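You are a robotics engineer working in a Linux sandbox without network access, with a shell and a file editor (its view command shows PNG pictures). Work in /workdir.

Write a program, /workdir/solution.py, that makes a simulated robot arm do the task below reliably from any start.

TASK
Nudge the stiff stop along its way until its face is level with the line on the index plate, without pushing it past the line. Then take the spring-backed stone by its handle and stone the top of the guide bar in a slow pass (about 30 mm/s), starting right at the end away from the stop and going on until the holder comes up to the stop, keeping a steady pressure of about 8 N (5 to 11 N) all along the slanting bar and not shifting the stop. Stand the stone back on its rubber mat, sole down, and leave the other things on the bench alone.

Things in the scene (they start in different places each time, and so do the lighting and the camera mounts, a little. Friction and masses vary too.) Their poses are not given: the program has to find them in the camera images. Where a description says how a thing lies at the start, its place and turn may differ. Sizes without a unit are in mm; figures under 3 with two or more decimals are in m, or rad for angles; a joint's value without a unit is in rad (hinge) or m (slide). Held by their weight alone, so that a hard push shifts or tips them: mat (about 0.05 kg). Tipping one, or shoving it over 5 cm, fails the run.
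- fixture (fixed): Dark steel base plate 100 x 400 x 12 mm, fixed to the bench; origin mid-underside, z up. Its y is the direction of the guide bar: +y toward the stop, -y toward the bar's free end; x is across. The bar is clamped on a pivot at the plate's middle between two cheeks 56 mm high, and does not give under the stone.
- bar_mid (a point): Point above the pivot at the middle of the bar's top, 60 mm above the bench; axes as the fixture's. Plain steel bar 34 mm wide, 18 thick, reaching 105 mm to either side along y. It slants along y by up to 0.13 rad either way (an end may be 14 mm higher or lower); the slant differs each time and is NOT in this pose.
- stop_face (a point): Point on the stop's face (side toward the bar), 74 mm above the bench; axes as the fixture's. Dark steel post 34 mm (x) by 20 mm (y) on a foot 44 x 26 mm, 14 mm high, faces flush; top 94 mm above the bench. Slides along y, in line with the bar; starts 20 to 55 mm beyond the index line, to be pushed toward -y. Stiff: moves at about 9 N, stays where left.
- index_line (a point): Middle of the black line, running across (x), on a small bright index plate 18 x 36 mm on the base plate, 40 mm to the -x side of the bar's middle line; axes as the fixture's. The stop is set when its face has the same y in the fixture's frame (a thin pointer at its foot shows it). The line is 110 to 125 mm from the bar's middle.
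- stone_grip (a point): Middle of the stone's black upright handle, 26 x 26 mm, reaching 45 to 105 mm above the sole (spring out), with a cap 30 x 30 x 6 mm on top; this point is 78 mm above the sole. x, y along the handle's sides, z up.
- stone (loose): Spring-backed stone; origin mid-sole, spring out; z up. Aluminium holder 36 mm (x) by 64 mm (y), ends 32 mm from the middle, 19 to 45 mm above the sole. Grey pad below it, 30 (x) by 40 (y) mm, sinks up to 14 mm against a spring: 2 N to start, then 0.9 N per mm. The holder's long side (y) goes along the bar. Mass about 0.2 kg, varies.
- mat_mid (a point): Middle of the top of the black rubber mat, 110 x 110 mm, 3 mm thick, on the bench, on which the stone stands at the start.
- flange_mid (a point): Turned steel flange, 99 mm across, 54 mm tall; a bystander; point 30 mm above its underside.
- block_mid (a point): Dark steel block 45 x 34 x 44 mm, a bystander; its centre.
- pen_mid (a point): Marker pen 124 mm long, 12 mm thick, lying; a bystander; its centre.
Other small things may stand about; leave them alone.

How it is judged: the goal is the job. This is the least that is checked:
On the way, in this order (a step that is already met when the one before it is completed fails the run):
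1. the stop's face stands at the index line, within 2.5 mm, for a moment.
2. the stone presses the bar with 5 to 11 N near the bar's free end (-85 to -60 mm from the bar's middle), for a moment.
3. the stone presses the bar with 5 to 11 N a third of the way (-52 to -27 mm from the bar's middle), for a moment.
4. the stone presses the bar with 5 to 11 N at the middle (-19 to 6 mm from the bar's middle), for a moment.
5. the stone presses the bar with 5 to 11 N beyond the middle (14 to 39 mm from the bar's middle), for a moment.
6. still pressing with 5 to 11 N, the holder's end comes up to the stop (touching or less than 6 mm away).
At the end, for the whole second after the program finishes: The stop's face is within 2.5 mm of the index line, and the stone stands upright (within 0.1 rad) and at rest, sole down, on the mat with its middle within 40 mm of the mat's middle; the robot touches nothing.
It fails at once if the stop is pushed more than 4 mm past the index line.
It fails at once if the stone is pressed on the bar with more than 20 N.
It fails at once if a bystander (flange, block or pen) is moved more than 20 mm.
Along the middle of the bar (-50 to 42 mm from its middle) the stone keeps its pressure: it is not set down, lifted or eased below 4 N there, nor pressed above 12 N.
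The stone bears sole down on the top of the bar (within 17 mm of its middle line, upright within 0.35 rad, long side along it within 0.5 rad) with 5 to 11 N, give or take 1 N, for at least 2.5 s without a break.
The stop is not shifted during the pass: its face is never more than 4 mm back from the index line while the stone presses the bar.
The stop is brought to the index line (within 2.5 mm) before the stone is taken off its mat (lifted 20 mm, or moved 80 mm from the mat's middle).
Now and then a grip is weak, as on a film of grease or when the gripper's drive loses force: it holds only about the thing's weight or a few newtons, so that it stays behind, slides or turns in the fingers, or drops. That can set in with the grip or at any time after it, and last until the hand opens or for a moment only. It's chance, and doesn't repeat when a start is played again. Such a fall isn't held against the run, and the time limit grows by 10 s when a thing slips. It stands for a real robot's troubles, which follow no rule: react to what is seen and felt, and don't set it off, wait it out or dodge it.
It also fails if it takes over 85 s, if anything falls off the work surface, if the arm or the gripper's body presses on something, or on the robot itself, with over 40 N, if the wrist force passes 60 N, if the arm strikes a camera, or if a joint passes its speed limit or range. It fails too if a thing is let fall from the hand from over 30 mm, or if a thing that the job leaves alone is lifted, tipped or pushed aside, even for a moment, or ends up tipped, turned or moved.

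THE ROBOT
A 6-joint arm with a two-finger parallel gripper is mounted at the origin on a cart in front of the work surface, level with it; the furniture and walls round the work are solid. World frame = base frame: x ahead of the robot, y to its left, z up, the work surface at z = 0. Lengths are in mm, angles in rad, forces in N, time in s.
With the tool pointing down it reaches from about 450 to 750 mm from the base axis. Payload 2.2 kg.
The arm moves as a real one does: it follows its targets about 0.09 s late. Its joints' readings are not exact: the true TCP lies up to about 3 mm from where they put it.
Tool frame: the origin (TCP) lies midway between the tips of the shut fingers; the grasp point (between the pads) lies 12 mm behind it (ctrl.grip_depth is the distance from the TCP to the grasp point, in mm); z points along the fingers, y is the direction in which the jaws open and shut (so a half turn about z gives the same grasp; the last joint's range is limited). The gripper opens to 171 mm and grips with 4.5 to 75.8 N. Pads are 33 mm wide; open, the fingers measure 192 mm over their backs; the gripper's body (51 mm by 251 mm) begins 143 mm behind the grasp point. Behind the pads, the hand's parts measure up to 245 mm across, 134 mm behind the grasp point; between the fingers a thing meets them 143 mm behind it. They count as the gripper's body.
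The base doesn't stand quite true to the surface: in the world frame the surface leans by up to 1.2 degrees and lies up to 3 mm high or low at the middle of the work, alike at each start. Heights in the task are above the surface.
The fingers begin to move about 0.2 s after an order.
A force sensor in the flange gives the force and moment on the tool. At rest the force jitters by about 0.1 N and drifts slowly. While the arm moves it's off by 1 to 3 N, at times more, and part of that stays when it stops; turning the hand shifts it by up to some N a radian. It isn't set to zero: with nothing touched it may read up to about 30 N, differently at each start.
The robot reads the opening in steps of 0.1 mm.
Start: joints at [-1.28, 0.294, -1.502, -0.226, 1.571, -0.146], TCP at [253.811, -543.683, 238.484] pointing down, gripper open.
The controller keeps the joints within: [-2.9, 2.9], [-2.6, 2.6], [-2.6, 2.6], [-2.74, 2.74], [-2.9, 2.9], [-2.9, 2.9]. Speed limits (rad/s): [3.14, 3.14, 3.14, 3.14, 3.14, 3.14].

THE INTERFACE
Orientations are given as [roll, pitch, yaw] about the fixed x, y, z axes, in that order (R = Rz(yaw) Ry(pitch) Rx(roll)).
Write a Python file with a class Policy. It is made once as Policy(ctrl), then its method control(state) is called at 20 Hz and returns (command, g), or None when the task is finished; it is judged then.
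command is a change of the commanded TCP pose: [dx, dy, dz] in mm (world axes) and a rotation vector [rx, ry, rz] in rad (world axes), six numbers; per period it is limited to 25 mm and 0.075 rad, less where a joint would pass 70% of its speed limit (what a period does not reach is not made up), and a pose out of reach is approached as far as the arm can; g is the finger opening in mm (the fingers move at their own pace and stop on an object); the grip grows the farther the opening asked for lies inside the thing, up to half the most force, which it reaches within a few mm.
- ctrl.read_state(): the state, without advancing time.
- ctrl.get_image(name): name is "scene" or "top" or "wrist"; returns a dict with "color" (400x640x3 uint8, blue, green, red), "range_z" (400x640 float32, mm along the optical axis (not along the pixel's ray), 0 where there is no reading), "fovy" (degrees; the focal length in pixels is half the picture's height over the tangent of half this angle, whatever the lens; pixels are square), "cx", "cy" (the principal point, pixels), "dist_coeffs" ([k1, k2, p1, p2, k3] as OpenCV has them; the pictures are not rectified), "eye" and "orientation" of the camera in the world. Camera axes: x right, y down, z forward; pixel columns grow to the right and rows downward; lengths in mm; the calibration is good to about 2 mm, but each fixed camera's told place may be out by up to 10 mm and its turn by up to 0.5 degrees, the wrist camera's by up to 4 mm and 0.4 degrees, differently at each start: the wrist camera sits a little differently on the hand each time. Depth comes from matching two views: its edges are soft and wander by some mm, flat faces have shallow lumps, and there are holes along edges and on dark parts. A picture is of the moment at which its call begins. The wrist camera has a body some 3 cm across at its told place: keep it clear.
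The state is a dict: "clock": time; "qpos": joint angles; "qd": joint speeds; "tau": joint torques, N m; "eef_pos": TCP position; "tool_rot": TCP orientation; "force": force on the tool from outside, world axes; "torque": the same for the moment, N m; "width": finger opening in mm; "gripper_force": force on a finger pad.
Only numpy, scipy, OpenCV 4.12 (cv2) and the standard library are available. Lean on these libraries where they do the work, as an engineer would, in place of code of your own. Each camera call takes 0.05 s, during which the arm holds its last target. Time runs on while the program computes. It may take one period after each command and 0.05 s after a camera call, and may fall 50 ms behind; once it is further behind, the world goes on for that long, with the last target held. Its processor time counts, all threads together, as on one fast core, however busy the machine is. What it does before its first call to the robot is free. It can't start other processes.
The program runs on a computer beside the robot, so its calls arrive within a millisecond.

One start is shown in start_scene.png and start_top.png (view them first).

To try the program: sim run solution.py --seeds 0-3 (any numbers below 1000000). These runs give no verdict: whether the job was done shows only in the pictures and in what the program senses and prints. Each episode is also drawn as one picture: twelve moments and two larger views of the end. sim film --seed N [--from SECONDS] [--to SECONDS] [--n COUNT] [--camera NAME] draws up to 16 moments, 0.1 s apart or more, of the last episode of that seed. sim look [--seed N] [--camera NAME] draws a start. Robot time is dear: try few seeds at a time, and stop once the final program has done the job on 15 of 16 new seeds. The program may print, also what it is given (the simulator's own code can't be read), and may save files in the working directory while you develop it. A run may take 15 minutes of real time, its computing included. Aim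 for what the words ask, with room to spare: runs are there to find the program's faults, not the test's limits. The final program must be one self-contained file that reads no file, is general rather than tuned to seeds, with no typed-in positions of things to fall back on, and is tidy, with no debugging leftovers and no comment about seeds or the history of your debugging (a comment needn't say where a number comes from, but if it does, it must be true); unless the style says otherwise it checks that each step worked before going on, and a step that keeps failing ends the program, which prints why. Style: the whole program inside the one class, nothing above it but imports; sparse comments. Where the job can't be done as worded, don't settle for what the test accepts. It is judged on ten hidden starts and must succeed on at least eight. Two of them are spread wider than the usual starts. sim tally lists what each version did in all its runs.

View /workdir/start_scene.png

View /workdir/start_top.png

```bash
cd /workdir; ls -la; sim --help; sim run --help; sim look --help; sim film --help; python3 -V; nproc
```

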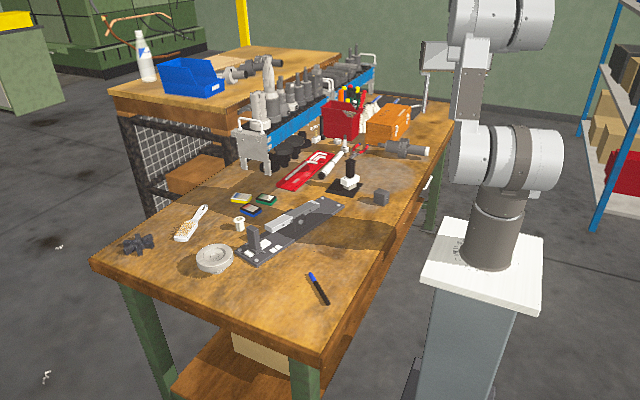

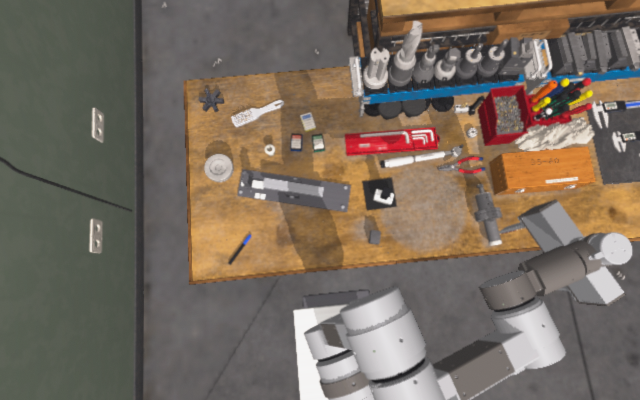

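```text
total 792
drwxr-xr-x  3 agent agent   4096 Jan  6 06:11 .
drwxr-xr-x 23 root  root    4096 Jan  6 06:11 ..
drwxr-xr-x  2 agent agent   4096 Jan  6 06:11 pics
-rw-r--r--  1 agent agent 460798 Jan  1  1970 start_scene.png
-rw-r--r--  1 agent agent 334584 Jan  1  1970 start_top.png
usage: sim [-h] {run,look,film,tally} ...

positional arguments:
  {run,look,film,tally}

options:
  -h, --help            show this help message and exit
usage: sim run [-h] [--seeds SEEDS] [--film] program

positional arguments:
  program

options:
  -h, --help     show this help message and exit
  --seeds SEEDS
  --film
usage: sim look [-h] [--seed SEED] [--camera CAMERA]

options:
  -h, --help       show this help message and exit
  --seed SEED
  --camera CAMERA
usage: sim film [-h] [--seed SEED] [--from START] [--to STOP] [--n N]
                [--camera CAMERA]

options:
  -h, --help       show this help message and exit
  --seed SEED
  --from START
  --to STOP
  --n N
  --camera CAMERA
Python 3.13.15
4
```

```bash
cd /workdir; for s in 1 2 3 4 5 6; do sim look --seed $s --camera top; done; sim look --seed 1 --camera wrist; ls pics; sim tally; python3 -c "import cv2,scipy,numpy;print(cv2.__version__,scipy.__version__,numpy.__version__)"; python3 -c "import matplotlib"
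```

```text
picture: /workdir/pics/look_1.png
picture: /workdir/pics/look_2.png
picture: /workdir/pics/look_3.png
picture: /workdir/pics/look_4.png
picture: /workdir/pics/look_5.png
picture: /workdir/pics/look_6.png
picture: /workdir/pics/look_7.png
look_1.png
look_2.png
look_3.png
look_4.png
look_5.png
look_6.png
look_7.png
no runs yet
4.12.0 1.16.1 2.3.5
Traceback (most recent call last):
  File "<string>", line 1, in <module>
    import matplotlib
ModuleNotFoundError: No module named 'matplotlib'
```

```bash
cd /workdir; python3 -c "
import cv2,numpy as np
im=[cv2.imread(f'pics/look_{i}.png') for i in range(1,7)]
print([i.shape for i in im])
cv2.imwrite('m.png',np.vstack([np.hstack(im[i:i+2]) for i in (0,2,4)]))"
```

View /workdir/m.png

View /workdir/pics/look_7.png

```text
[(400, 640, 3), (400, 640, 3), (400, 640, 3), (400, 640, 3), (400, 640, 3), (400, 640, 3)]
```

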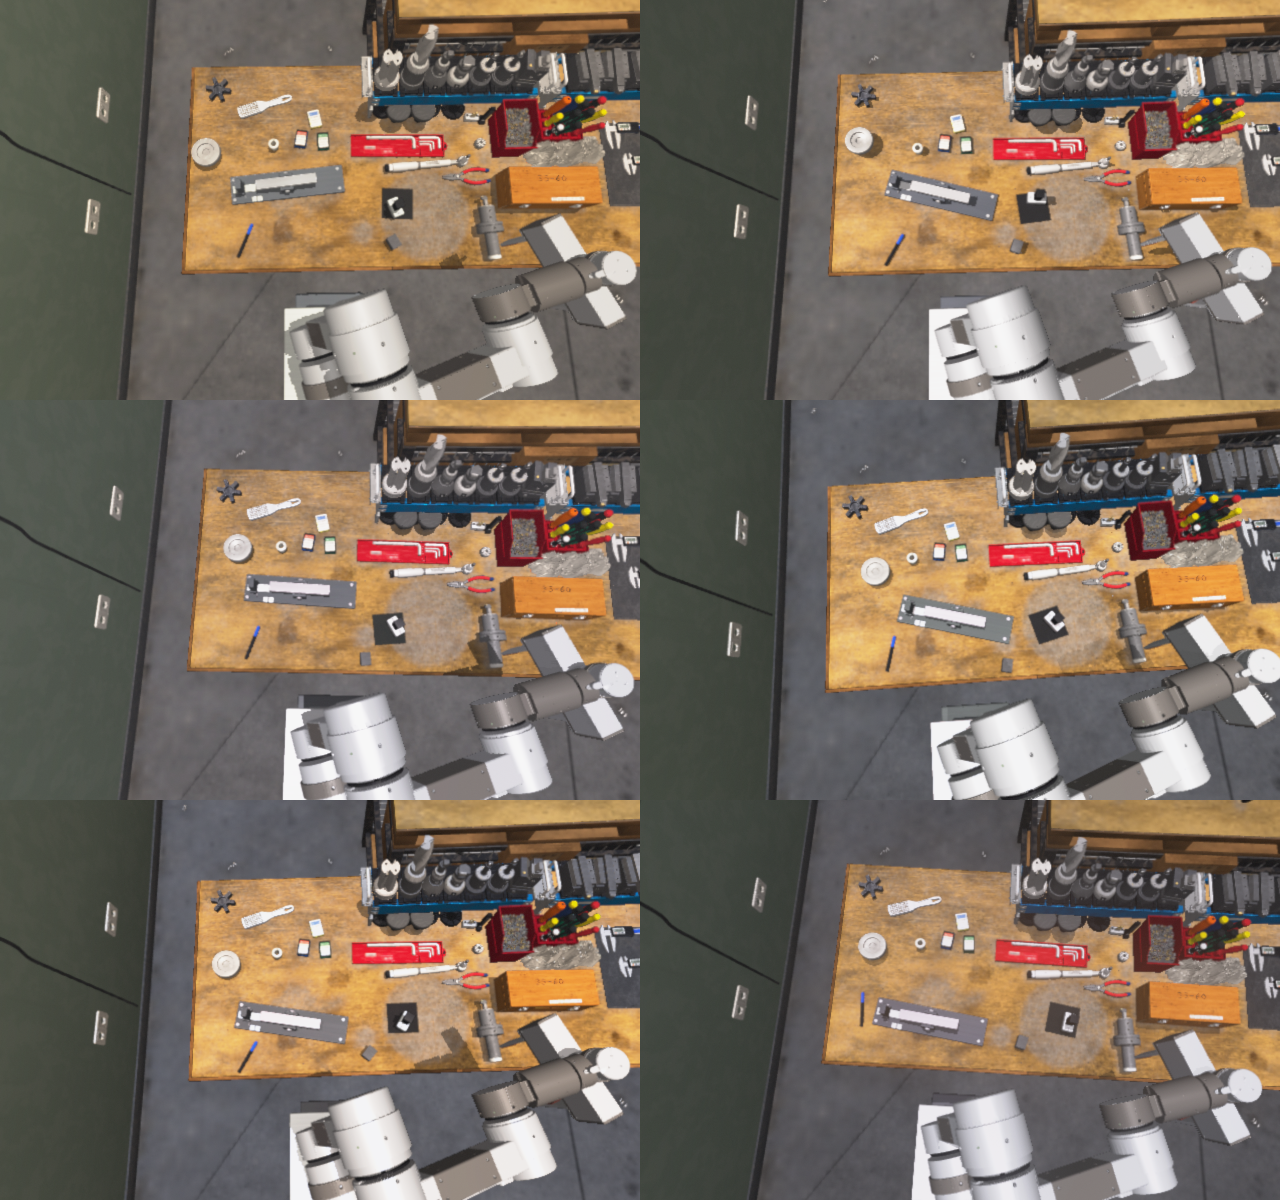

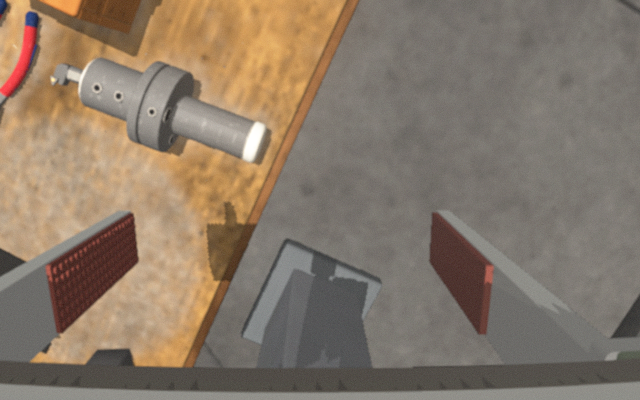

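```bash
cd /workdir; mkdir -p d; cat > e0.py <<'E'
import numpy as np, pickle
class Policy:
    def __init__(s,ctrl): s.c=ctrl
    def control(s,st):
        print(st, s.c.grip_depth, [a for a in dir(s.c) if not a.startswith('_')])
        D={n:s.c.get_image(n) for n in ('scene','top','wrist')}
        for n in D: print(n,{k:v for k,v in D[n].items() if k not in('color','range_z')})
        D['st']=st
        pickle.dump(D,open('d/e0.pkl','wb'))
        return None
E
sim run e0.py --seeds 1; ls d pics
```

```text
seed 1: ran (1.45 s)
  peaks (forces smoothed over 0.04 s; joint_speed as a share of its limit): {'wrist_N': 0.1, 'joint_speed': 0.0}
  printed:
    {'clock': 0.0, 'qpos': array([-1.28023128,  0.29435479, -1.51245111, -0.22031442,  1.57095301,
           -0.14628172]), 'qd': array([-2.94417747e-03, -1.12265038e-04, -4.58332407e-04, -1.94462926e-05,
           -4.52222142e-04,  9.47244914e-04]), 'tau': array([-2.79638718e-01, -4.61890442e+01,  2.79168146e+01, -6.27987007e+00,
           -5.65868717e-02,  4.15705867e-03]), 'eef_pos': array([ 252.27228734, -538.22424819,  232.17458284]), 'tool_rot': array([-3.13914973,  0.01550467, -1.13393185]), 'force': array([ 0.90280041, -6.74325863, -2.93077787]), 'torque': array([0.0195372 , 0.00755272, 0.00142433]), 'gripper_force': 0.0, 'width': 171.457} 11.5 ['MotionError', 'get_image', 'grip_depth', 'read_state']
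    scene {'fovy': 53.36078200066135, 'cx': 321.12315063527626, 'cy': 195.5406140838461, 'dist_coeffs': array([-0.02832404,  0.        ,  0.        ,  0.        ,  0.        ]), 'eye': array([ 14.92624146, 993.3702817 , 748.27863047]), 'orientation': array([-2.12794098,  0.01328745, -2.64716438])}
    top {'fovy': 54.32931516239892, 'cx': 327.06860488226937, 'cy': 200.81162529522834, 'dist_coeffs': array([0.0305781, 0.       , 0.       , 0.       , 0.       ]), 'eye': array([ 235.81166966,   18.59629192, 1355.8076423 ]), 'orientation': array([-2.94425831,  0.00530638, -1.58961023])}
    wrist {'fovy': 49.951890799626256, 'cx': 316.84426180271953, 'cy': 193.04826586144463, 'dist_coeffs': array([-0.07655399,  0.        ,  0.        ,  0.        ,  0.        ]), 'eye': array([ 270.37146327, -619.79645448,  469.27354003]), 'orientation': array([ 2.90792372e+00,  2.68379891e-03, -2.70369670e+00])}
1 run
d:
e0.pkl

pics:
look_1.png
look_2.png
look_3.png
look_4.png
look_5.png
look_6.png
look_7.png
```

```bash
cd /workdir; cat > u.py <<'E'
import numpy as np, cv2, pickle
from scipy.spatial.transform import Rotation as Rot
np.set_printoptions(precision=3,suppress=True,linewidth=160)
def K(im):
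    f=200/np.tan(np.radians(im['fovy'])/2); return np.array([[f,0,im['cx']],[0,f,im['cy']],[0,0,1]])
def RR(o): return Rot.from_euler('xyz',o).as_matrix()
def cloud(im):
    u,v=np.meshgrid(np.arange(640.),np.arange(400.))
    n=cv2.undistortPoints(np.stack([u,v],-1).reshape(-1,1,2),K(im),im['dist_coeffs']).reshape(400,640,2)
    z=im['range_z']
    P=np.dstack([n*z[...,None],z])@RR(im['orientation']).T+im['eye']
    P[z==0]=np.nan
    return P
def hm(z,lo=-10,hi=120):
    o=cv2.applyColorMap((np.clip((np.nan_to_num(z,nan=lo)-lo)/(hi-lo),0,1)*255).astype(np.uint8),cv2.COLORMAP_TURBO); o[np.isnan(z)]=0; return o
E
python3 -c "
from u import *
D=pickle.load(open('d/e0.pkl','rb'))
st=D['st'];R=RR(st['tool_rot']);w=D['wrist']
print(R.T@(w['eye']-st['eef_pos']));print(R.T@RR(w['orientation']))
P=cloud(D['top'])
a=cv2.resize(D['top']['color'][40:300,160:640],None,fx=3,fy=3,interpolation=cv2.INTER_CUBIC);b=cv2.resize(hm(P[40:300,160:640,2]),None,fx=3,fy=3,interpolation=0)
cv2.imwrite('m.png',np.vstack([a,b]))
for u,v in [(235,190),(340,180),(397,204),(195,70),(185,272),(400,110),(540,185),(510,125),(490,225),(205,152)]: print(u,v,P[v,u])
P=cloud(w);cv2.imwrite('m2.png',np.hstack([w['color'],hm(P[...,2],-20,380)]))
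T=(P-st['eef_pos'])@R
for u,v in [(125,225),(125,255),(60,280),(60,315),(440,225),(480,280),(320,380),(320,395),(100,240),(20,330)]: print(u,v,T[v,u])
"
```

View /workdir/m.png

View /workdir/m2.png

```text
[  77.883   17.532 -238.379]
[[ 0.001 -0.976 -0.216]
 [ 1.     0.001  0.   ]
 [ 0.    -0.216  0.976]]
235 190 [542.75  337.724  43.027]
340 180 [nan nan nan]
397 204 [ 470.807 -207.25   105.194]
195 70 [1024.256  512.435   -4.953]
185 272 [268.831 508.781   3.559]
400 110 [ 808.434 -239.636   80.945]
540 185 [ 526.963 -679.872   95.384]
510 125 [ 735.091 -601.738  102.653]
490 225 [ 401.779 -517.832   63.586]
205 152 [679.438 444.154  50.373]
125 225 [  9.947 -88.557 -14.13 ]
125 255 [ -5.691 -87.911 -19.316]
60 280 [  7.004 -86.415 -81.841]
60 315 [ -8.546 -88.67  -82.163]
440 225 [ 12.682  82.645 -21.97 ]
480 280 [  6.337  83.788 -78.361]
320 380 [  24.143   18.192 -165.343]
320 395 [  24.29    18.16  -169.985]
100 240 [ 10.97  -88.335 -43.023]
20 330 [  -2.61   -89.85  -104.856]
```

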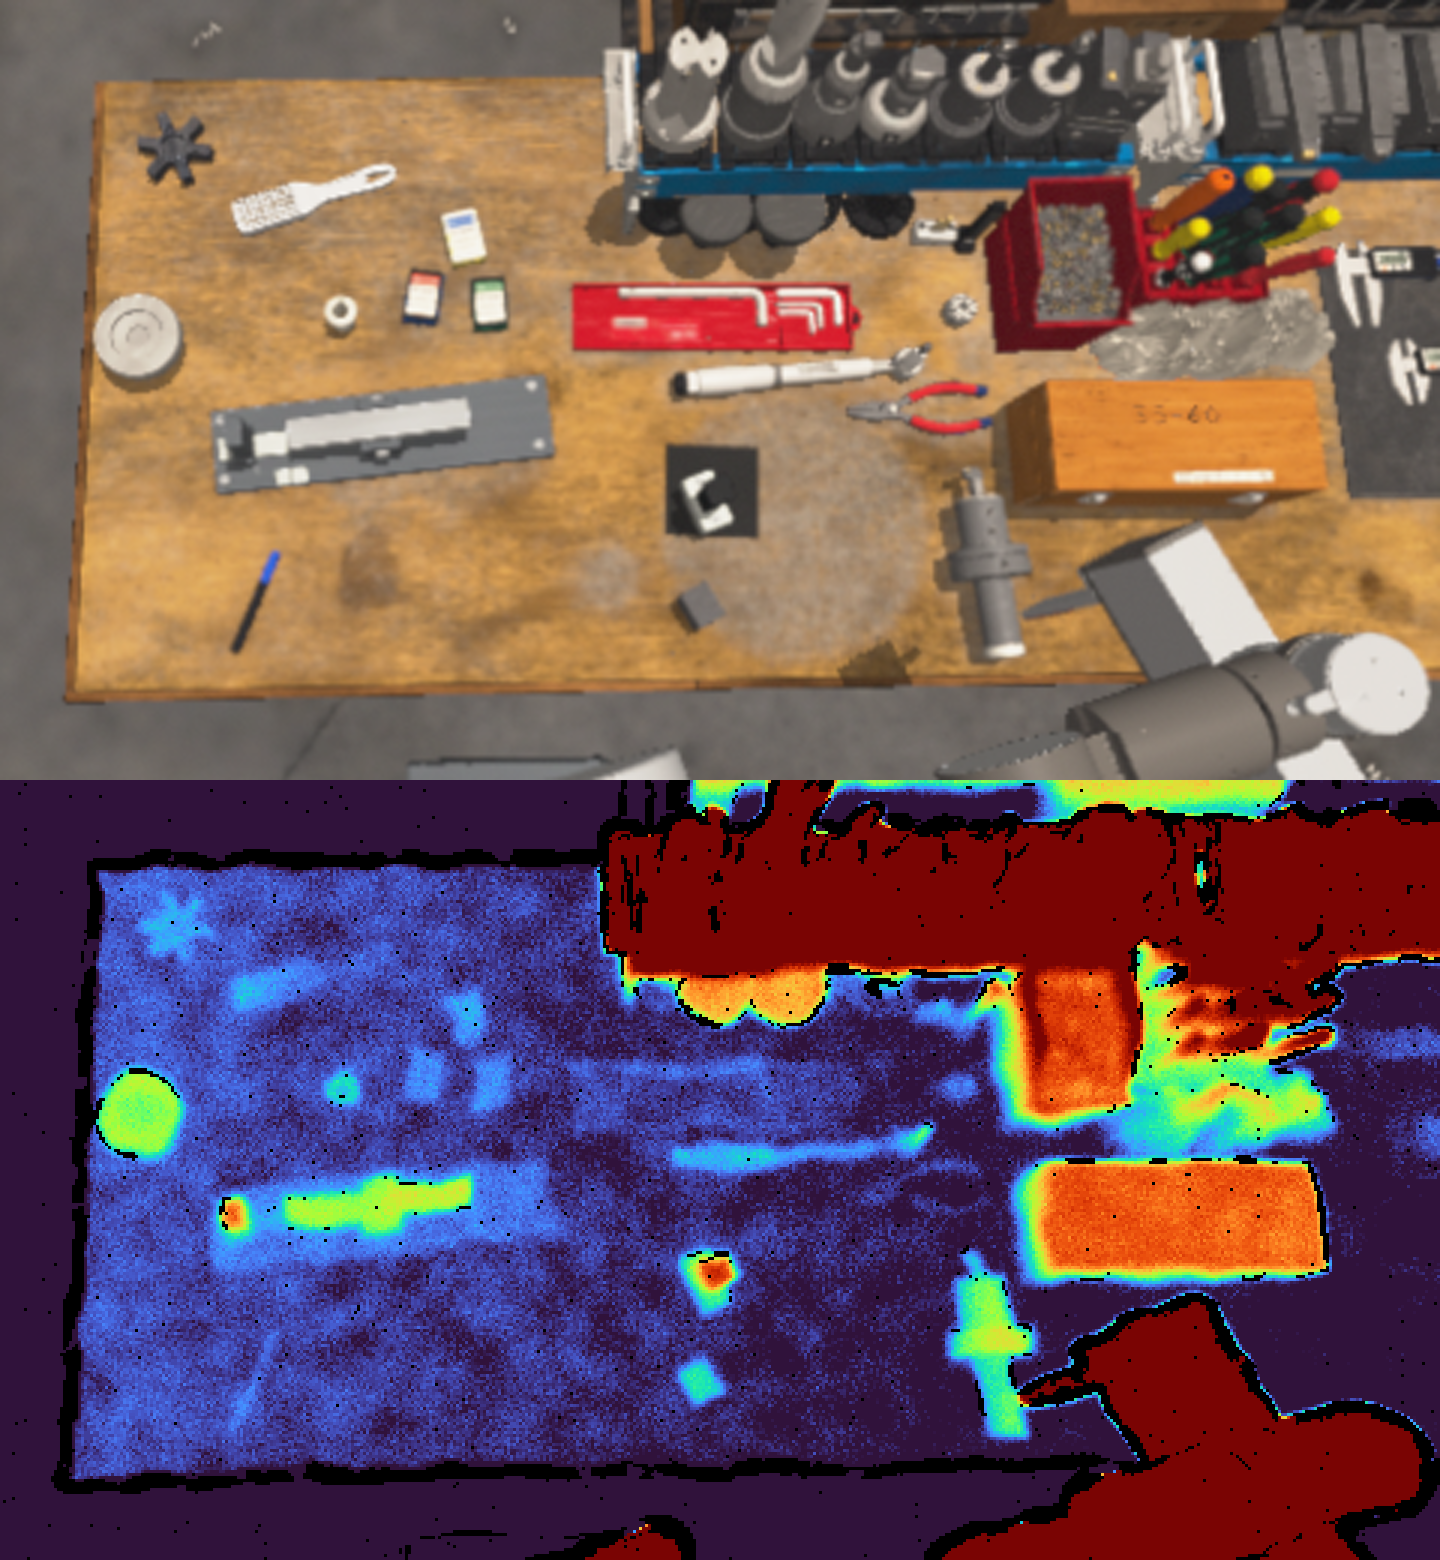

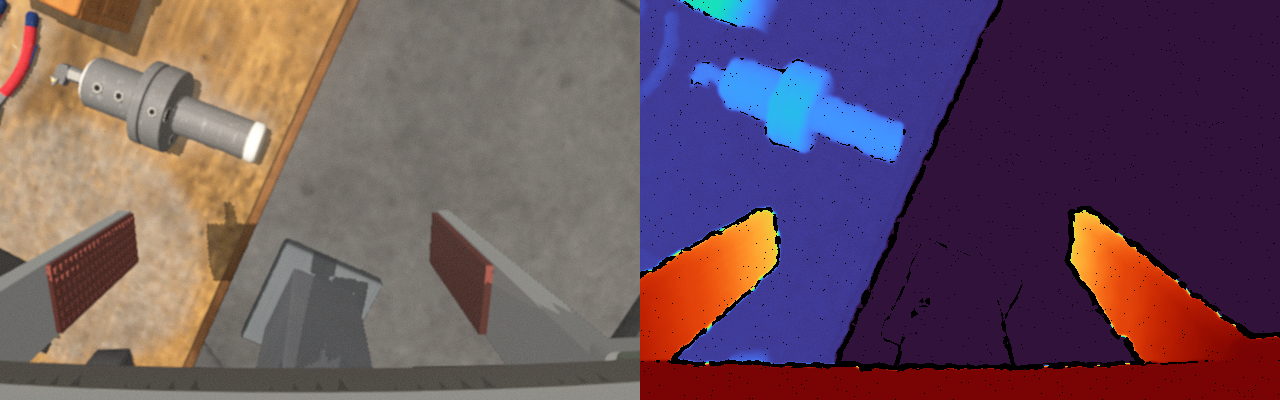

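```bash
cd /workdir; cat > e1.py <<'E'
import numpy as np, pickle
from scipy.spatial.transform import Rotation as Rot
class Policy:
    def __init__(s,ctrl):
        s.c=ctrl; s.gen=s.run(); s.g=171; s.log=[]; s.ims={}; s.tag=''
    def control(s,st):
        s.st=st
        if not s.log:
            s.p=st['eef_pos'].copy(); s.R=Rot.from_euler('xyz',st['tool_rot'])
        s.log.append(dict(st,cp=s.p.copy(),tag=s.tag))
        try: p,R=next(s.gen)
        except StopIteration:
            pickle.dump((s.log,s.ims),open('d/e1.pkl','wb')); return None
        d=np.r_[p-s.p,(R*s.R.inv()).as_rotvec()]; s.p=p; s.R=R
        return d,s.g
    def down(s,y): return Rot.from_euler('xyz',[np.pi,0,y])
    def mv(s,p,R,T,lin=False):
        p0,R0=s.p,s.R; p=np.array(p,float); rv=(R*R0.inv()).as_rotvec(); n=int(T*20)
        for i in range(1,n+1):
            u=i/n
            if not lin: u=u*u*(3-2*u)
            yield p0+(p-p0)*u, Rot.from_rotvec(rv*u)*R0
    def w(s,T):
        for i in range(int(T*20)): yield s.p,s.R
    def snap(s,n):
        s.ims[n]=(s.c.get_image('wrist'),s.c.read_state())
        print(n,s.st['clock'],s.p,s.st['eef_pos'],s.st['tool_rot'],s.st['qpos'],s.st['force'])
    def run(s):
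        np.set_printoptions(precision=3,suppress=True,linewidth=200)
        yield from s.w(.5)
        R=s.down(-1.57+.1)
        yield from s.mv([470,-150,200],R,2.2); yield from s.w(.6); s.snap('stone')
        yield from s.mv([470,-170,135],R,.8); yield from s.w(.6); s.snap('stone2')
        yield from s.mv([530,200,200],R,2); yield from s.w(.6); s.snap('fix')
        s.g=0
        yield from s.mv([540,350,130],R,1.2); yield from s.w(1); s.snap('stop')
        s.ims['scene']=(s.c.get_image('scene'),s.st)
        yield from s.mv([555,80,130],R,1.5); yield from s.w(1); s.snap('a')
        s.tag='down'
        yield from s.mv([555,80,110],R,2,True); s.tag='rest'; yield from s.w(1)
        s.tag='pass'
        yield from s.mv([538,250,120],R,5.7,True); s.tag='rest'; yield from s.w(1); s.snap('b')
        s.tag='back'
        yield from s.mv([555,80,130],R,5.7,True); s.tag='rest'; yield from s.w(1)
E
sim run e1.py --seeds 1; python3 -c "
from u import *
log,ims=pickle.load(open('d/e1.pkl','rb'))
rows=[]
for n in ['stone','stone2','fix','stop','a']:
    w=ims[n][0];rows.append(np.hstack([w['color'],hm(cloud(w)[...,2])]))
cv2.imwrite('m.png',np.vstack(rows))
for l in log[::3]: print('%.2f'%l['clock'],l['tag'],l['eef_pos'],l['eef_pos']-l['cp'],l['force'],l['width'])
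"
```

View /workdir/m.png

```text
seed 1: ran (30.05 s)
  peaks (forces smoothed over 0.04 s; joint_speed as a share of its limit): {'wrist_N': 1.48, 'joint_speed': 0.26}
  printed:
    stone 3.3 [ 470. -150.  200.] [ 471.47  -155.445  206.282] [ 3.139 -0.016 -1.47 ] [-0.486  0.001 -1.969 -0.405  1.556  0.984] [-1.    -7.294 -2.591]
    stone2 4.75 [ 470. -170.  135.] [ 471.668 -175.668  141.465] [ 3.139 -0.016 -1.47 ] [-0.522  0.137 -2.083 -0.657  1.557  0.948] [-0.408 -6.677 -2.872]
    fix 7.4 [530. 200. 200.] [531.512 194.464 206.401] [ 3.139 -0.016 -1.47 ] [ 0.204  0.224 -1.707 -0.356  1.555  1.674] [-0.032 -7.435 -2.674]
    stop 9.65 [540. 350. 130.] [541.584 344.574 136.344] [ 3.139 -0.015 -1.47 ] [ 0.437  0.541 -1.513 -0.476  1.557  1.907] [-0.211 -7.048 -2.681]
    a 12.25 [555.  80. 130.] [556.567  74.675 136.348] [ 3.139 -0.015 -1.47 ] [-0.014  0.316 -1.864 -0.609  1.555  1.456] [ 0.229 -7.192 -2.859]
    b 22.0 [538. 250. 120.] [539.508 244.715 126.268] [ 3.139 -0.015 -1.47 ] [ 0.286  0.42  -1.748 -0.592  1.556  1.755] [-0.087 -7.236 -2.531]
seed 1 drawn, picture: /workdir/pics/film_2_1.png
1 run
0.00  [ 252.272 -538.224  232.175] [0. 0. 0.] [ 0.903 -6.743 -2.931] 171.457
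0.15  [ 252.261 -538.206  232.166] [-0.011  0.018 -0.009] [ 0.969 -6.712 -2.86 ] 171.457
0.30  [ 252.304 -538.248  232.196] [ 0.032 -0.024  0.021] [ 0.631 -6.787 -2.857] 171.094
0.45  [ 252.272 -538.227  232.204] [-0.    -0.003  0.029] [ 0.822 -6.555 -2.476] 170.973
0.60  [ 252.244 -538.137  232.295] [-1.337 -2.246  0.314] [ 0.709 -6.985 -3.338] 170.973
0.75  [ 256.552 -534.64   235.007] [ -3.516 -10.316   3.984] [ 0.48  -6.779 -3.764] 170.973
0.90  [ 266.107 -519.606  235.3  ] [ -5.14  -15.217   5.929] [ 0.681 -6.92  -2.443] 170.973
1.05  [ 279.265 -496.118  233.57 ] [ -7.028 -18.554   6.423] [ 0.013 -7.608 -2.406] 170.973
1.20  [ 295.861 -466.628  231.525] [ -8.512 -21.303   7.05 ] [ 0.38  -7.089 -3.105] 170.973
1.35  [ 315.085 -432.321  229.004] [ -9.577 -23.173   7.526] [ 0.292 -7.246 -2.614] 170.973
1.50  [ 336.098 -394.896  226.241] [-10.234 -24.387   7.966] [ 0.369 -7.21  -3.32 ] 170.973
1.65  [ 357.989 -355.676  223.194] [-10.564 -24.79    8.202] [-0.188 -5.956 -3.23 ] 170.973
1.80  [ 380.146 -316.153  220.107] [-10.353 -24.397   8.359] [-0.41  -6.313 -1.95 ] 170.973
1.95  [ 401.55  -277.845  217.034] [ -9.79  -23.251   8.365] [ 1.137 -6.272 -3.402] 170.973
2.10  [ 421.419 -242.157  214.078] [ -8.831 -21.279   8.204] [ 0.436 -6.638 -2.862] 170.973
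2.25  [ 439.23  -210.765  212.263] [ -7.168 -18.682   8.775] [ 1.332 -6.122 -3.023] 170.973
2.40  [ 452.775 -184.173  208.8  ] [ -6.183 -14.484   7.169] [ 0.083 -6.997 -2.428] 170.973
2.55  [ 463.391 -165.475  207.316] [ -3.711 -10.307   6.888] [ 0.238 -6.307 -2.992] 170.973
2.70  [ 469.617 -155.855  206.607] [-0.383 -5.855  6.607] [-0.132 -6.39  -2.505] 170.973
2.85  [ 470.891 -155.219  206.282] [ 0.891 -5.219  6.282] [-0.311 -7.197 -2.718] 170.973
3.00  [ 471.278 -155.394  206.376] [ 1.278 -5.394  6.376] [-1.162 -7.069 -2.601] 170.973
3.15  [ 471.397 -155.386  206.301] [ 1.397 -5.386  6.301] [-0.489 -6.762 -2.661] 170.973
3.30  [ 471.47  -155.445  206.282] [ 1.47  -5.445  6.282] [-1.    -7.294 -2.591] 170.973
3.50  [ 472.801 -156.627  206.277] [ 2.801 -4.781 12.276] [ 0.    -6.309 -2.31 ] 170.973
3.65  [ 472.296 -159.677  194.921] [ 2.296 -3.348 15.488] [-0.672 -6.657 -3.023] 170.973
3.80  [ 471.803 -164.678  177.386] [ 1.803 -2.812 15.948] [ 0.425 -6.672 -2.547] 170.973
3.95  [ 471.326 -170.037  159.011] [ 1.326 -3.162 13.855] [-1.012 -7.298 -4.006] 170.973
4.10  [ 470.807 -173.994  144.653] [ 0.807 -4.219  8.923] [-0.363 -7.034 -3.88 ] 170.973
4.25  [ 470.931 -175.371  140.29 ] [ 0.931 -5.371  5.29 ] [-0.586 -7.347 -3.601] 170.973
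4.40  [ 471.582 -175.618  141.182] [ 1.582 -5.618  6.182] [-0.828 -6.69  -3.225] 170.973
4.55  [ 471.722 -175.646  141.499] [ 1.722 -5.646  6.499] [-0.518 -6.782 -3.305] 170.973
4.70  [ 471.81  -175.678  141.598] [ 1.81  -5.678  6.598] [-0.829 -7.241 -3.005] 170.973
4.90  [ 471.587 -175.487  141.439] [ 1.152 -8.17   5.968] [-0.802 -7.621 -2.575] 170.973
5.05  [ 472.792 -167.894  142.648] [  0.214 -13.793   4.855] [-1.135 -7.999 -2.982] 170.973
5.20  [ 475.848 -149.464  145.98 ] [ -0.392 -17.944   4.22 ] [-0.27  -7.509 -2.913] 170.973
5.35  [ 480.244 -122.785  150.789] [ -0.872 -21.339   3.746] [-0.26  -8.987 -2.724] 170.973
5.50  [484.588 -89.296 155.627] [ -2.317 -23.543   2.313] [-0.489 -8.36  -3.129] 170.973
5.65  [490.846 -51.667 162.522] [ -2.454 -25.354   2.28 ] [ 0.308 -7.153 -4.117] 170.973
5.80  [497.202 -11.186 169.823] [ -2.798 -26.186   2.323] [-0.127 -7.525 -3.728] 170.973
5.95  [504.221  30.365 177.861] [ -2.478 -25.948   3.104] [-1.237 -6.794 -3.577] 170.973
6.10  [510.501  70.995 184.692] [ -2.594 -24.758   3.006] [-0.746 -6.57  -2.953] 170.973
6.25  [516.497 108.876 191.187] [ -2.386 -22.57    3.23 ] [-0.276 -6.016 -2.201] 170.973
6.40  [521.722 142.078 196.749] [ -2.038 -19.442   3.509] [-0.227 -5.956 -2.298] 170.973
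6.55  [525.924 168.83  201.186] [ -1.498 -15.272   3.979] [-0.001 -5.582 -2.349] 170.973
6.70  [529.073 187.005 204.312] [ -0.492 -10.312   4.783] [-1.141 -7.566 -2.401] 170.973
6.85  [530.965 194.504 205.882] [ 0.965 -5.496  5.882] [-0.111 -5.9   -2.957] 170.973
7.00  [531.101 194.435 205.879] [ 1.101 -5.565  5.879] [ 0.203 -6.747 -2.669] 170.973
7.15  [531.29  194.483 206.139] [ 1.29  -5.517  6.139] [-0.119 -7.03  -2.512] 170.973
7.30  [531.413 194.478 206.314] [ 1.413 -5.522  6.314] [-0.492 -7.305 -3.095] 170.973
7.50  [531.537 194.513 206.423] [ 1.487 -6.247  6.778] [-0.64  -7.146 -2.373] 170.973
7.65  [532.147 198.379 204.69 ] [  1.406 -12.732   9.875] [-0.312 -8.793 -2.239] 170.973
7.80  [533.031 214.009 197.118] [  0.975 -16.829  11.509] [-0.893 -8.039 -1.365] 157.179
7.95  [534.194 237.329 185.685] [  0.432 -19.095  12.016] [ 0.818 -7.568 -1.881] 138.42399999999998
8.10  [535.739 264.558 172.615] [  0.115 -19.795  11.98 ] [-0.673 -7.309 -2.248] 119.427
8.25  [537.216 292.369 158.994] [ -0.192 -18.742  10.846] [-1.136 -6.843 -2.845] 100.309
8.40  [538.543 317.329 146.745] [ -0.336 -15.852   8.897] [ 0.506 -6.632 -2.656] 81.312
8.55  [539.447 335.864 137.616] [ -0.356 -11.185   6.239] [-0.373 -5.999 -2.891] 62.194
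8.70  [540.686 344.272 134.944] [ 0.686 -5.728  4.944] [-0.39  -6.511 -3.242] 43.197
8.85  [541.432 344.58  135.876] [ 1.432 -5.42   5.876] [-0.197 -7.043 -2.677] 24.079
9.00  [541.687 344.575 136.437] [ 1.687 -5.425  6.437] [-0.225 -7.08  -2.596] 5.203
9.15  [541.662 344.543 136.407] [ 1.662 -5.457  6.407] [ 0.023 -7.144 -2.636] 0.484
9.30  [541.617 344.538 136.379] [ 1.617 -5.462  6.379] [-0.211 -6.937 -2.616] 0.484
9.45  [541.621 344.541 136.346] [ 1.621 -5.459  6.346] [-0.396 -7.185 -2.611] 0.484
9.60  [541.599 344.572 136.376] [ 1.599 -5.428  6.376] [-0.117 -6.925 -2.576] 0.484
9.85  [541.652 344.318 136.464] [ 1.461 -2.242  6.464] [-0.656 -6.244 -2.605] 0.484
10.00  [542.184 334.969 136.527] [1.073 4.969 6.527] [ 0.353 -5.373 -2.946] 0.484
10.15  [543.36  312.367 136.533] [0.729 9.727 6.533] [ 0.086 -6.155 -1.927] 0.484
10.30  [545.354 281.041 137.051] [ 0.783 13.321  7.051] [ 1.083 -6.952 -2.961] 0.484
10.45  [547.531 243.587 137.316] [ 0.78  15.107  7.316] [-0.092 -6.255 -1.483] 0.484
10.60  [549.916 203.344 137.657] [ 0.925 15.184  7.657] [ 1.156 -6.551 -3.363] 0.484
10.75  [552.157 163.571 137.864] [ 1.046 13.571  7.864] [-0.322 -6.672 -3.503] 0.484
10.90  [554.134 127.435 137.95 ] [ 1.203 10.195  7.95 ] [-0.27  -6.985 -2.175] 0.484
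11.05  [555.738  98.181 137.986] [1.467 5.061 7.986] [-0.71  -7.532 -1.958] 0.484
11.20  [556.69   79.619 137.506] [ 1.739 -1.261  7.506] [-0.473 -7.964 -2.517] 0.484
11.35  [556.643  74.457 136.807] [ 1.643 -5.543  6.807] [ 0.242 -7.127 -3.243] 0.484
11.50  [556.738  74.582 136.877] [ 1.738 -5.418  6.877] [ 0.122 -7.148 -2.777] 0.484
11.65  [556.759  74.662 136.918] [ 1.759 -5.338  6.918] [ 0.166 -7.054 -2.83 ] 0.484
11.80  [556.637  74.67  136.604] [ 1.637 -5.33   6.604] [-0.194 -7.227 -3.028] 0.484
11.95  [556.564  74.698 136.409] [ 1.564 -5.302  6.409] [-0.274 -7.431 -2.841] 0.484
12.10  [556.557  74.691 136.356] [ 1.557 -5.309  6.356] [-0.041 -7.236 -3.018] 0.484
12.25  [556.567  74.675 136.348] [ 1.567 -5.325  6.348] [ 0.229 -7.192 -2.859] 0.484
12.45 down [556.853  74.67  135.979] [ 1.853 -5.33   7.479] [-0.085 -7.298 -1.928] 0.484
12.60 down [556.394  74.647 133.893] [ 1.394 -5.353  6.893] [-0.337 -6.743 -2.157] 0.484
12.75 down [556.538  74.63  132.533] [ 1.538 -5.37   7.033] [-0.843 -7.014 -2.219] 0.484
12.90 down [556.551  74.64  131.079] [ 1.551 -5.36   7.079] [ 0.366 -6.568 -2.592] 0.484
13.05 down [556.538  74.625 129.56 ] [ 1.538 -5.375  7.06 ] [-0.371 -7.099 -2.138] 0.484
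13.20 down [556.542  74.64  128.071] [ 1.542 -5.36   7.071] [-0.679 -7.303 -2.163] 0.484
13.35 down [556.533  74.568 126.57 ] [ 1.533 -5.432  7.07 ] [ 0.245 -6.778 -2.182] 0.484
13.50 down [556.594  74.53  125.121] [ 1.594 -5.47   7.121] [-0.191 -6.752 -2.018] 0.484
13.65 down [556.569  74.532 123.595] [ 1.569 -5.468  7.095] [ 0.231 -6.898 -2.687] 0.484
13.80 down [556.568  74.529 122.098] [ 1.568 -5.471  7.098] [ 0.282 -6.903 -2.94 ] 0.484
13.95 down [556.579  74.552 120.6  ] [ 1.579 -5.448  7.1  ] [-0.475 -6.804 -2.857] 0.484
14.10 down [556.538  74.501 119.064] [ 1.538 -5.499  7.064] [-0.557 -6.615 -2.447] 0.484
14.25 down [556.549  74.549 117.559] [ 1.549 -5.451  7.059] [-0.069 -6.911 -2.001] 0.484
14.40 rest [556.373  74.477 116.116] [ 1.373 -5.523  6.116] [-0.608 -6.961 -2.722] 0.484
14.55 rest [556.558  74.514 116.257] [ 1.558 -5.486  6.257] [-0.386 -6.87  -2.704] 0.484
14.70 rest [556.536  74.501 116.224] [ 1.536 -5.499  6.224] [ 0.221 -6.726 -2.597] 0.484
14.85 rest [556.467  74.537 116.157] [ 1.467 -5.463  6.157] [-0.442 -6.671 -2.554] 0.484
15.00 rest [556.464  74.551 116.146] [ 1.464 -5.449  6.146] [-0.245 -6.93  -2.837] 0.484
15.15 rest [556.456  74.553 116.16 ] [ 1.456 -5.447  6.16 ] [-0.565 -7.14  -2.937] 0.484
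15.30 rest [556.474  74.526 116.149] [ 1.474 -5.474  6.149] [-0.791 -6.897 -2.97 ] 0.484
15.45 pass [556.311  75.938 116.206] [ 1.759 -8.536  5.943] [-0.133 -7.961 -2.622] 0.484
15.60 pass [555.716  80.849 116.349] [ 1.611 -8.099  5.823] [-0.54  -7.715 -3.089] 0.484
15.75 pass [555.37   85.595 116.776] [ 1.712 -7.826  5.987] [-0.669 -6.598 -3.174] 0.484
15.90 pass [554.973  90.124 117.204] [ 1.762 -7.771  6.152] [-0.32  -7.128 -3.472] 0.484
16.05 pass [554.548  94.595 117.587] [ 1.785 -7.773  6.272] [-0.438 -7.261 -2.779] 0.484
16.20 pass [554.185  99.101 118.062] [ 1.869 -7.741  6.483] [-0.862 -7.184 -2.691] 0.484
16.35 pass [553.861 103.569 118.551] [ 1.992 -7.747  6.708] [-0.344 -7.768 -2.848] 0.484
16.50 pass [553.214 107.986 118.426] [ 1.793 -7.804  6.321] [-0.292 -7.292 -2.986] 0.484
16.65 pass [552.748 112.461 118.586] [ 1.774 -7.802  6.217] [-0.235 -7.071 -2.623] 0.484
16.80 pass [552.309 116.941 118.832] [ 1.783 -7.796  6.201] [-0.374 -7.464 -2.787] 0.484
16.95 pass [551.858 121.434 119.09 ] [ 1.779 -7.776  6.195] [-0.721 -7.486 -2.557] 0.484
17.10 pass [551.379 125.918 119.309] [ 1.747 -7.766  6.151] [-0.309 -6.812 -2.944] 0.484
17.25 pass [550.952 130.414 119.581] [ 1.767 -7.744  6.16 ] [-0.129 -7.27  -2.979] 0.484
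17.40 pass [550.472 134.87  119.795] [ 1.735 -7.762  6.111] [-0.145 -7.637 -2.828] 0.484
17.55 pass [550.062 139.351 120.106] [ 1.773 -7.754  6.159] [-0.243 -6.961 -3.126] 0.484
17.70 pass [549.598 143.836 120.363] [ 1.756 -7.743  6.153] [-0.007 -6.574 -3.379] 0.484
17.85 pass [549.129 148.249 120.593] [ 1.734 -7.804  6.119] [ 0.477 -6.964 -2.572] 0.484
18.00 pass [548.745 152.73  120.922] [ 1.798 -7.796  6.185] [-0.26  -7.184 -2.508] 0.484
18.15 pass [548.276 157.246 121.175] [ 1.776 -7.754  6.175] [ 0.147 -7.476 -2.73 ] 0.484
18.30 pass [547.811 161.705 121.401] [ 1.758 -7.769  6.138] [ 0.275 -7.208 -2.856] 0.484
18.45 pass [547.378 166.174 121.695] [ 1.773 -7.773  6.168] [-0.922 -7.143 -2.74 ] 0.484
18.60 pass [546.886 170.661 121.912] [ 1.728 -7.76   6.122] [-0.347 -7.177 -2.907] 0.484
18.75 pass [546.465 175.138 122.199] [ 1.755 -7.757  6.146] [ 0.168 -7.64  -2.622] 0.484
18.90 pass [545.994 179.613 122.443] [ 1.731 -7.755  6.127] [-0.019 -7.824 -2.3  ] 0.484
19.05 pass [545.615 184.087 122.773] [ 1.8   -7.755  6.194] [ 0.005 -7.086 -3.294] 0.484
19.20 pass [545.096 188.569 122.96 ] [ 1.727 -7.747  6.118] [-0.219 -7.38  -2.493] 0.484
19.35 pass [544.646 193.036 123.215] [ 1.725 -7.754  6.11 ] [ 0.197 -7.003 -3.149] 0.484
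19.50 pass [544.222 197.499 123.502] [ 1.748 -7.764  6.134] [-0.453 -7.283 -2.299] 0.484
19.65 pass [543.8   201.955 123.774] [ 1.773 -7.782  6.142] [-0.476 -7.186 -2.606] 0.484
19.80 pass [543.325 206.436 124.04 ] [ 1.746 -7.774  6.145] [ 0.345 -7.861 -2.751] 0.484
19.95 pass [542.876 210.933 124.3  ] [ 1.744 -7.751  6.142] [-0.143 -7.19  -2.687] 0.484
20.10 pass [542.469 215.373 124.584] [ 1.785 -7.785  6.163] [-0.351 -6.946 -3.553] 0.484
20.25 pass [542.01  219.853 124.832] [ 1.774 -7.779  6.148] [-0.007 -7.324 -3.077] 0.484
20.40 pass [541.536 224.344 125.074] [ 1.747 -7.761  6.126] [-0.29  -7.44  -3.117] 0.484
20.55 pass [541.122 228.832 125.387] [ 1.78  -7.747  6.177] [ 0.113 -7.571 -2.625] 0.484
20.70 pass [540.644 233.313 125.594] [ 1.75  -7.739  6.12 ] [-0.066 -7.302 -2.049] 0.484
20.85 pass [540.215 237.784 125.901] [ 1.768 -7.743  6.164] [-0.342 -7.522 -3.319] 0.484
21.00 pass [539.776 242.216 126.132] [ 1.776 -7.784  6.132] [ 0.075 -7.047 -2.762] 0.484
21.15 rest [539.501 244.799 126.258] [ 1.501 -5.201  6.258] [ 0.057 -7.534 -3.371] 0.484
21.30 rest [539.477 244.779 126.28 ] [ 1.477 -5.221  6.28 ] [-0.02  -7.087 -2.803] 0.484
21.45 rest [539.435 244.801 126.256] [ 1.435 -5.199  6.256] [-0.123 -7.066 -2.659] 0.484
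21.60 rest [539.461 244.782 126.253] [ 1.461 -5.218  6.253] [-0.165 -7.157 -2.742] 0.484
21.75 rest [539.454 244.781 126.243] [ 1.454 -5.219  6.243] [-0.101 -6.968 -2.509] 0.484
21.90 rest [539.414 244.763 126.215] [ 1.414 -5.237  6.215] [ 0.166 -6.701 -2.423] 0.484
22.10 back [539.527 244.64  126.257] [ 1.378 -3.869  6.169] [-0.202 -6.813 -2.662] 0.484
22.25 back [539.883 240.832 126.202] [ 1.286 -3.203  5.852] [ 0.468 -7.019 -2.503] 0.484
22.40 back [540.319 236.243 126.664] [ 1.275 -3.319  6.05 ] [-0.584 -6.493 -2.651] 0.484
22.55 back [540.799 231.802 127.035] [ 1.308 -3.285  6.158] [-0.27  -6.746 -2.778] 0.484
22.70 back [541.241 227.421 127.326] [ 1.303 -3.193  6.186] [-0.165 -7.111 -2.848] 0.484
22.85 back [541.703 222.976 127.616] [ 1.317 -3.164  6.212] [ 0.141 -6.799 -2.927] 0.484
23.00 back [542.118 218.498 127.845] [ 1.284 -3.168  6.178] [-0.819 -6.62  -2.377] 0.484
23.15 back [542.626 214.066 128.186] [ 1.346 -3.126  6.256] [-0.448 -6.845 -2.76 ] 0.484
23.30 back [543.025 209.565 128.373] [ 1.297 -3.154  6.18 ] [-0.104 -6.528 -2.374] 0.484
23.45 back [543.502 205.089 128.658] [ 1.327 -3.157  6.202] [-0.185 -6.123 -2.588] 0.484
23.60 back [543.951 200.618 128.945] [ 1.328 -3.154  6.226] [-0.168 -6.829 -2.687] 0.484
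23.75 back [544.438 196.141 129.212] [ 1.368 -3.158  6.23 ] [-0.284 -6.813 -2.859] 0.484
23.90 back [544.866 191.665 129.485] [ 1.349 -3.159  6.239] [-0.153 -6.841 -2.873] 0.484
24.05 back [545.318 187.199 129.75 ] [ 1.353 -3.152  6.242] [-0.638 -7.057 -3.234] 0.484
24.20 back [545.727 182.703 129.952] [ 1.314 -3.174  6.18 ] [-0.196 -6.694 -2.395] 0.484
24.35 back [546.18  178.216 130.242] [ 1.321 -3.188  6.207] [-0.336 -7.423 -2.375] 0.484
24.50 back [546.626 173.777 130.473] [ 1.319 -3.153  6.174] [ 0.447 -6.452 -3.101] 0.484
24.65 back [547.056 169.296 130.736] [ 1.302 -3.161  6.174] [-0.058 -6.164 -3.073] 0.484
24.80 back [547.504 164.811 130.994] [ 1.303 -3.171  6.169] [-0.24  -6.541 -3.05 ] 0.484
24.95 back [547.926 160.341 131.243] [ 1.276 -3.167  6.155] [ 0.1   -6.35  -3.334] 0.484
25.10 back [548.405 155.839 131.524] [ 1.308 -3.196  6.174] [ 0.477 -6.563 -2.704] 0.484
25.25 back [548.839 151.385 131.794] [ 1.295 -3.176  6.18 ] [-0.076 -6.378 -2.635] 0.484
25.40 back [549.313 146.935 132.071] [ 1.322 -3.152  6.193] [-0.403 -6.971 -2.526] 0.484
25.55 back [549.755 142.432 132.333] [ 1.316 -3.182  6.193] [ 0.038 -7.171 -3.784] 0.484
25.70 back [550.199 138.012 132.595] [ 1.313 -3.128  6.192] [ 0.737 -6.486 -2.943] 0.484
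25.85 back [550.665 133.508 132.872] [ 1.332 -3.159  6.206] [ 0.36  -6.399 -2.987] 0.484
26.00 back [551.084 129.015 133.098] [ 1.303 -3.178  6.168] [-0.051 -6.985 -2.508] 0.484
26.15 back [551.549 124.54  133.367] [ 1.321 -3.179  6.174] [-0.668 -6.632 -3.104] 0.484
26.30 back [551.969 120.126 133.641] [ 1.294 -3.12   6.185] [ 0.114 -7.207 -2.786] 0.484
26.45 back [552.448 115.616 133.903] [ 1.326 -3.156  6.183] [-0.599 -7.002 -2.871] 0.484
26.60 back [552.92  111.143 134.189] [ 1.35  -3.155  6.207] [-0.157 -6.354 -2.808] 0.484
26.75 back [553.441 106.668 134.51 ] [ 1.424 -3.156  6.264] [-0.72  -7.215 -2.949] 0.484
26.90 back [553.922 102.192 134.801] [ 1.457 -3.158  6.292] [-0.31  -6.351 -2.303] 0.484
27.05 back [554.452  97.728 135.109] [ 1.54  -3.15   6.338] [-0.329 -6.504 -2.117] 0.484
27.20 back [554.889  93.251 135.387] [ 1.529 -3.152  6.352] [-0.039 -6.884 -2.812] 0.484
27.35 back [555.197  88.764 135.518] [ 1.389 -3.165  6.219] [-0.413 -6.667 -2.149] 0.484
27.50 back [555.612  84.292 135.752] [ 1.357 -3.164  6.191] [-0.613 -6.928 -2.907] 0.484
27.65 back [556.026  79.842 136.004] [ 1.324 -3.141  6.18 ] [-0.199 -6.84  -3.099] 0.484
27.80 rest [556.448  75.351 136.243] [ 1.448 -4.649  6.243] [-0.315 -6.974 -2.872] 0.484
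27.95 rest [556.562  74.424 136.337] [ 1.562 -5.576  6.337] [-0.344 -6.179 -3.294] 0.484
28.10 rest [556.554  74.392 136.329] [ 1.554 -5.608  6.329] [ 0.266 -6.528 -2.669] 0.484
28.25 rest [556.566  74.382 136.35 ] [ 1.566 -5.618  6.35 ] [ 0.009 -6.801 -3.14 ] 0.484
28.40 rest [556.545  74.343 136.317] [ 1.545 -5.657  6.317] [ 0.469 -6.816 -3.19 ] 0.484
28.55 rest [556.592  74.325 136.357] [ 1.592 -5.675  6.357] [-0.026 -7.215 -3.127] 0.484
28.70 rest [556.563  74.321 136.345] [ 1.563 -5.679  6.345] [ 0.256 -7.195 -3.244] 0.484
```

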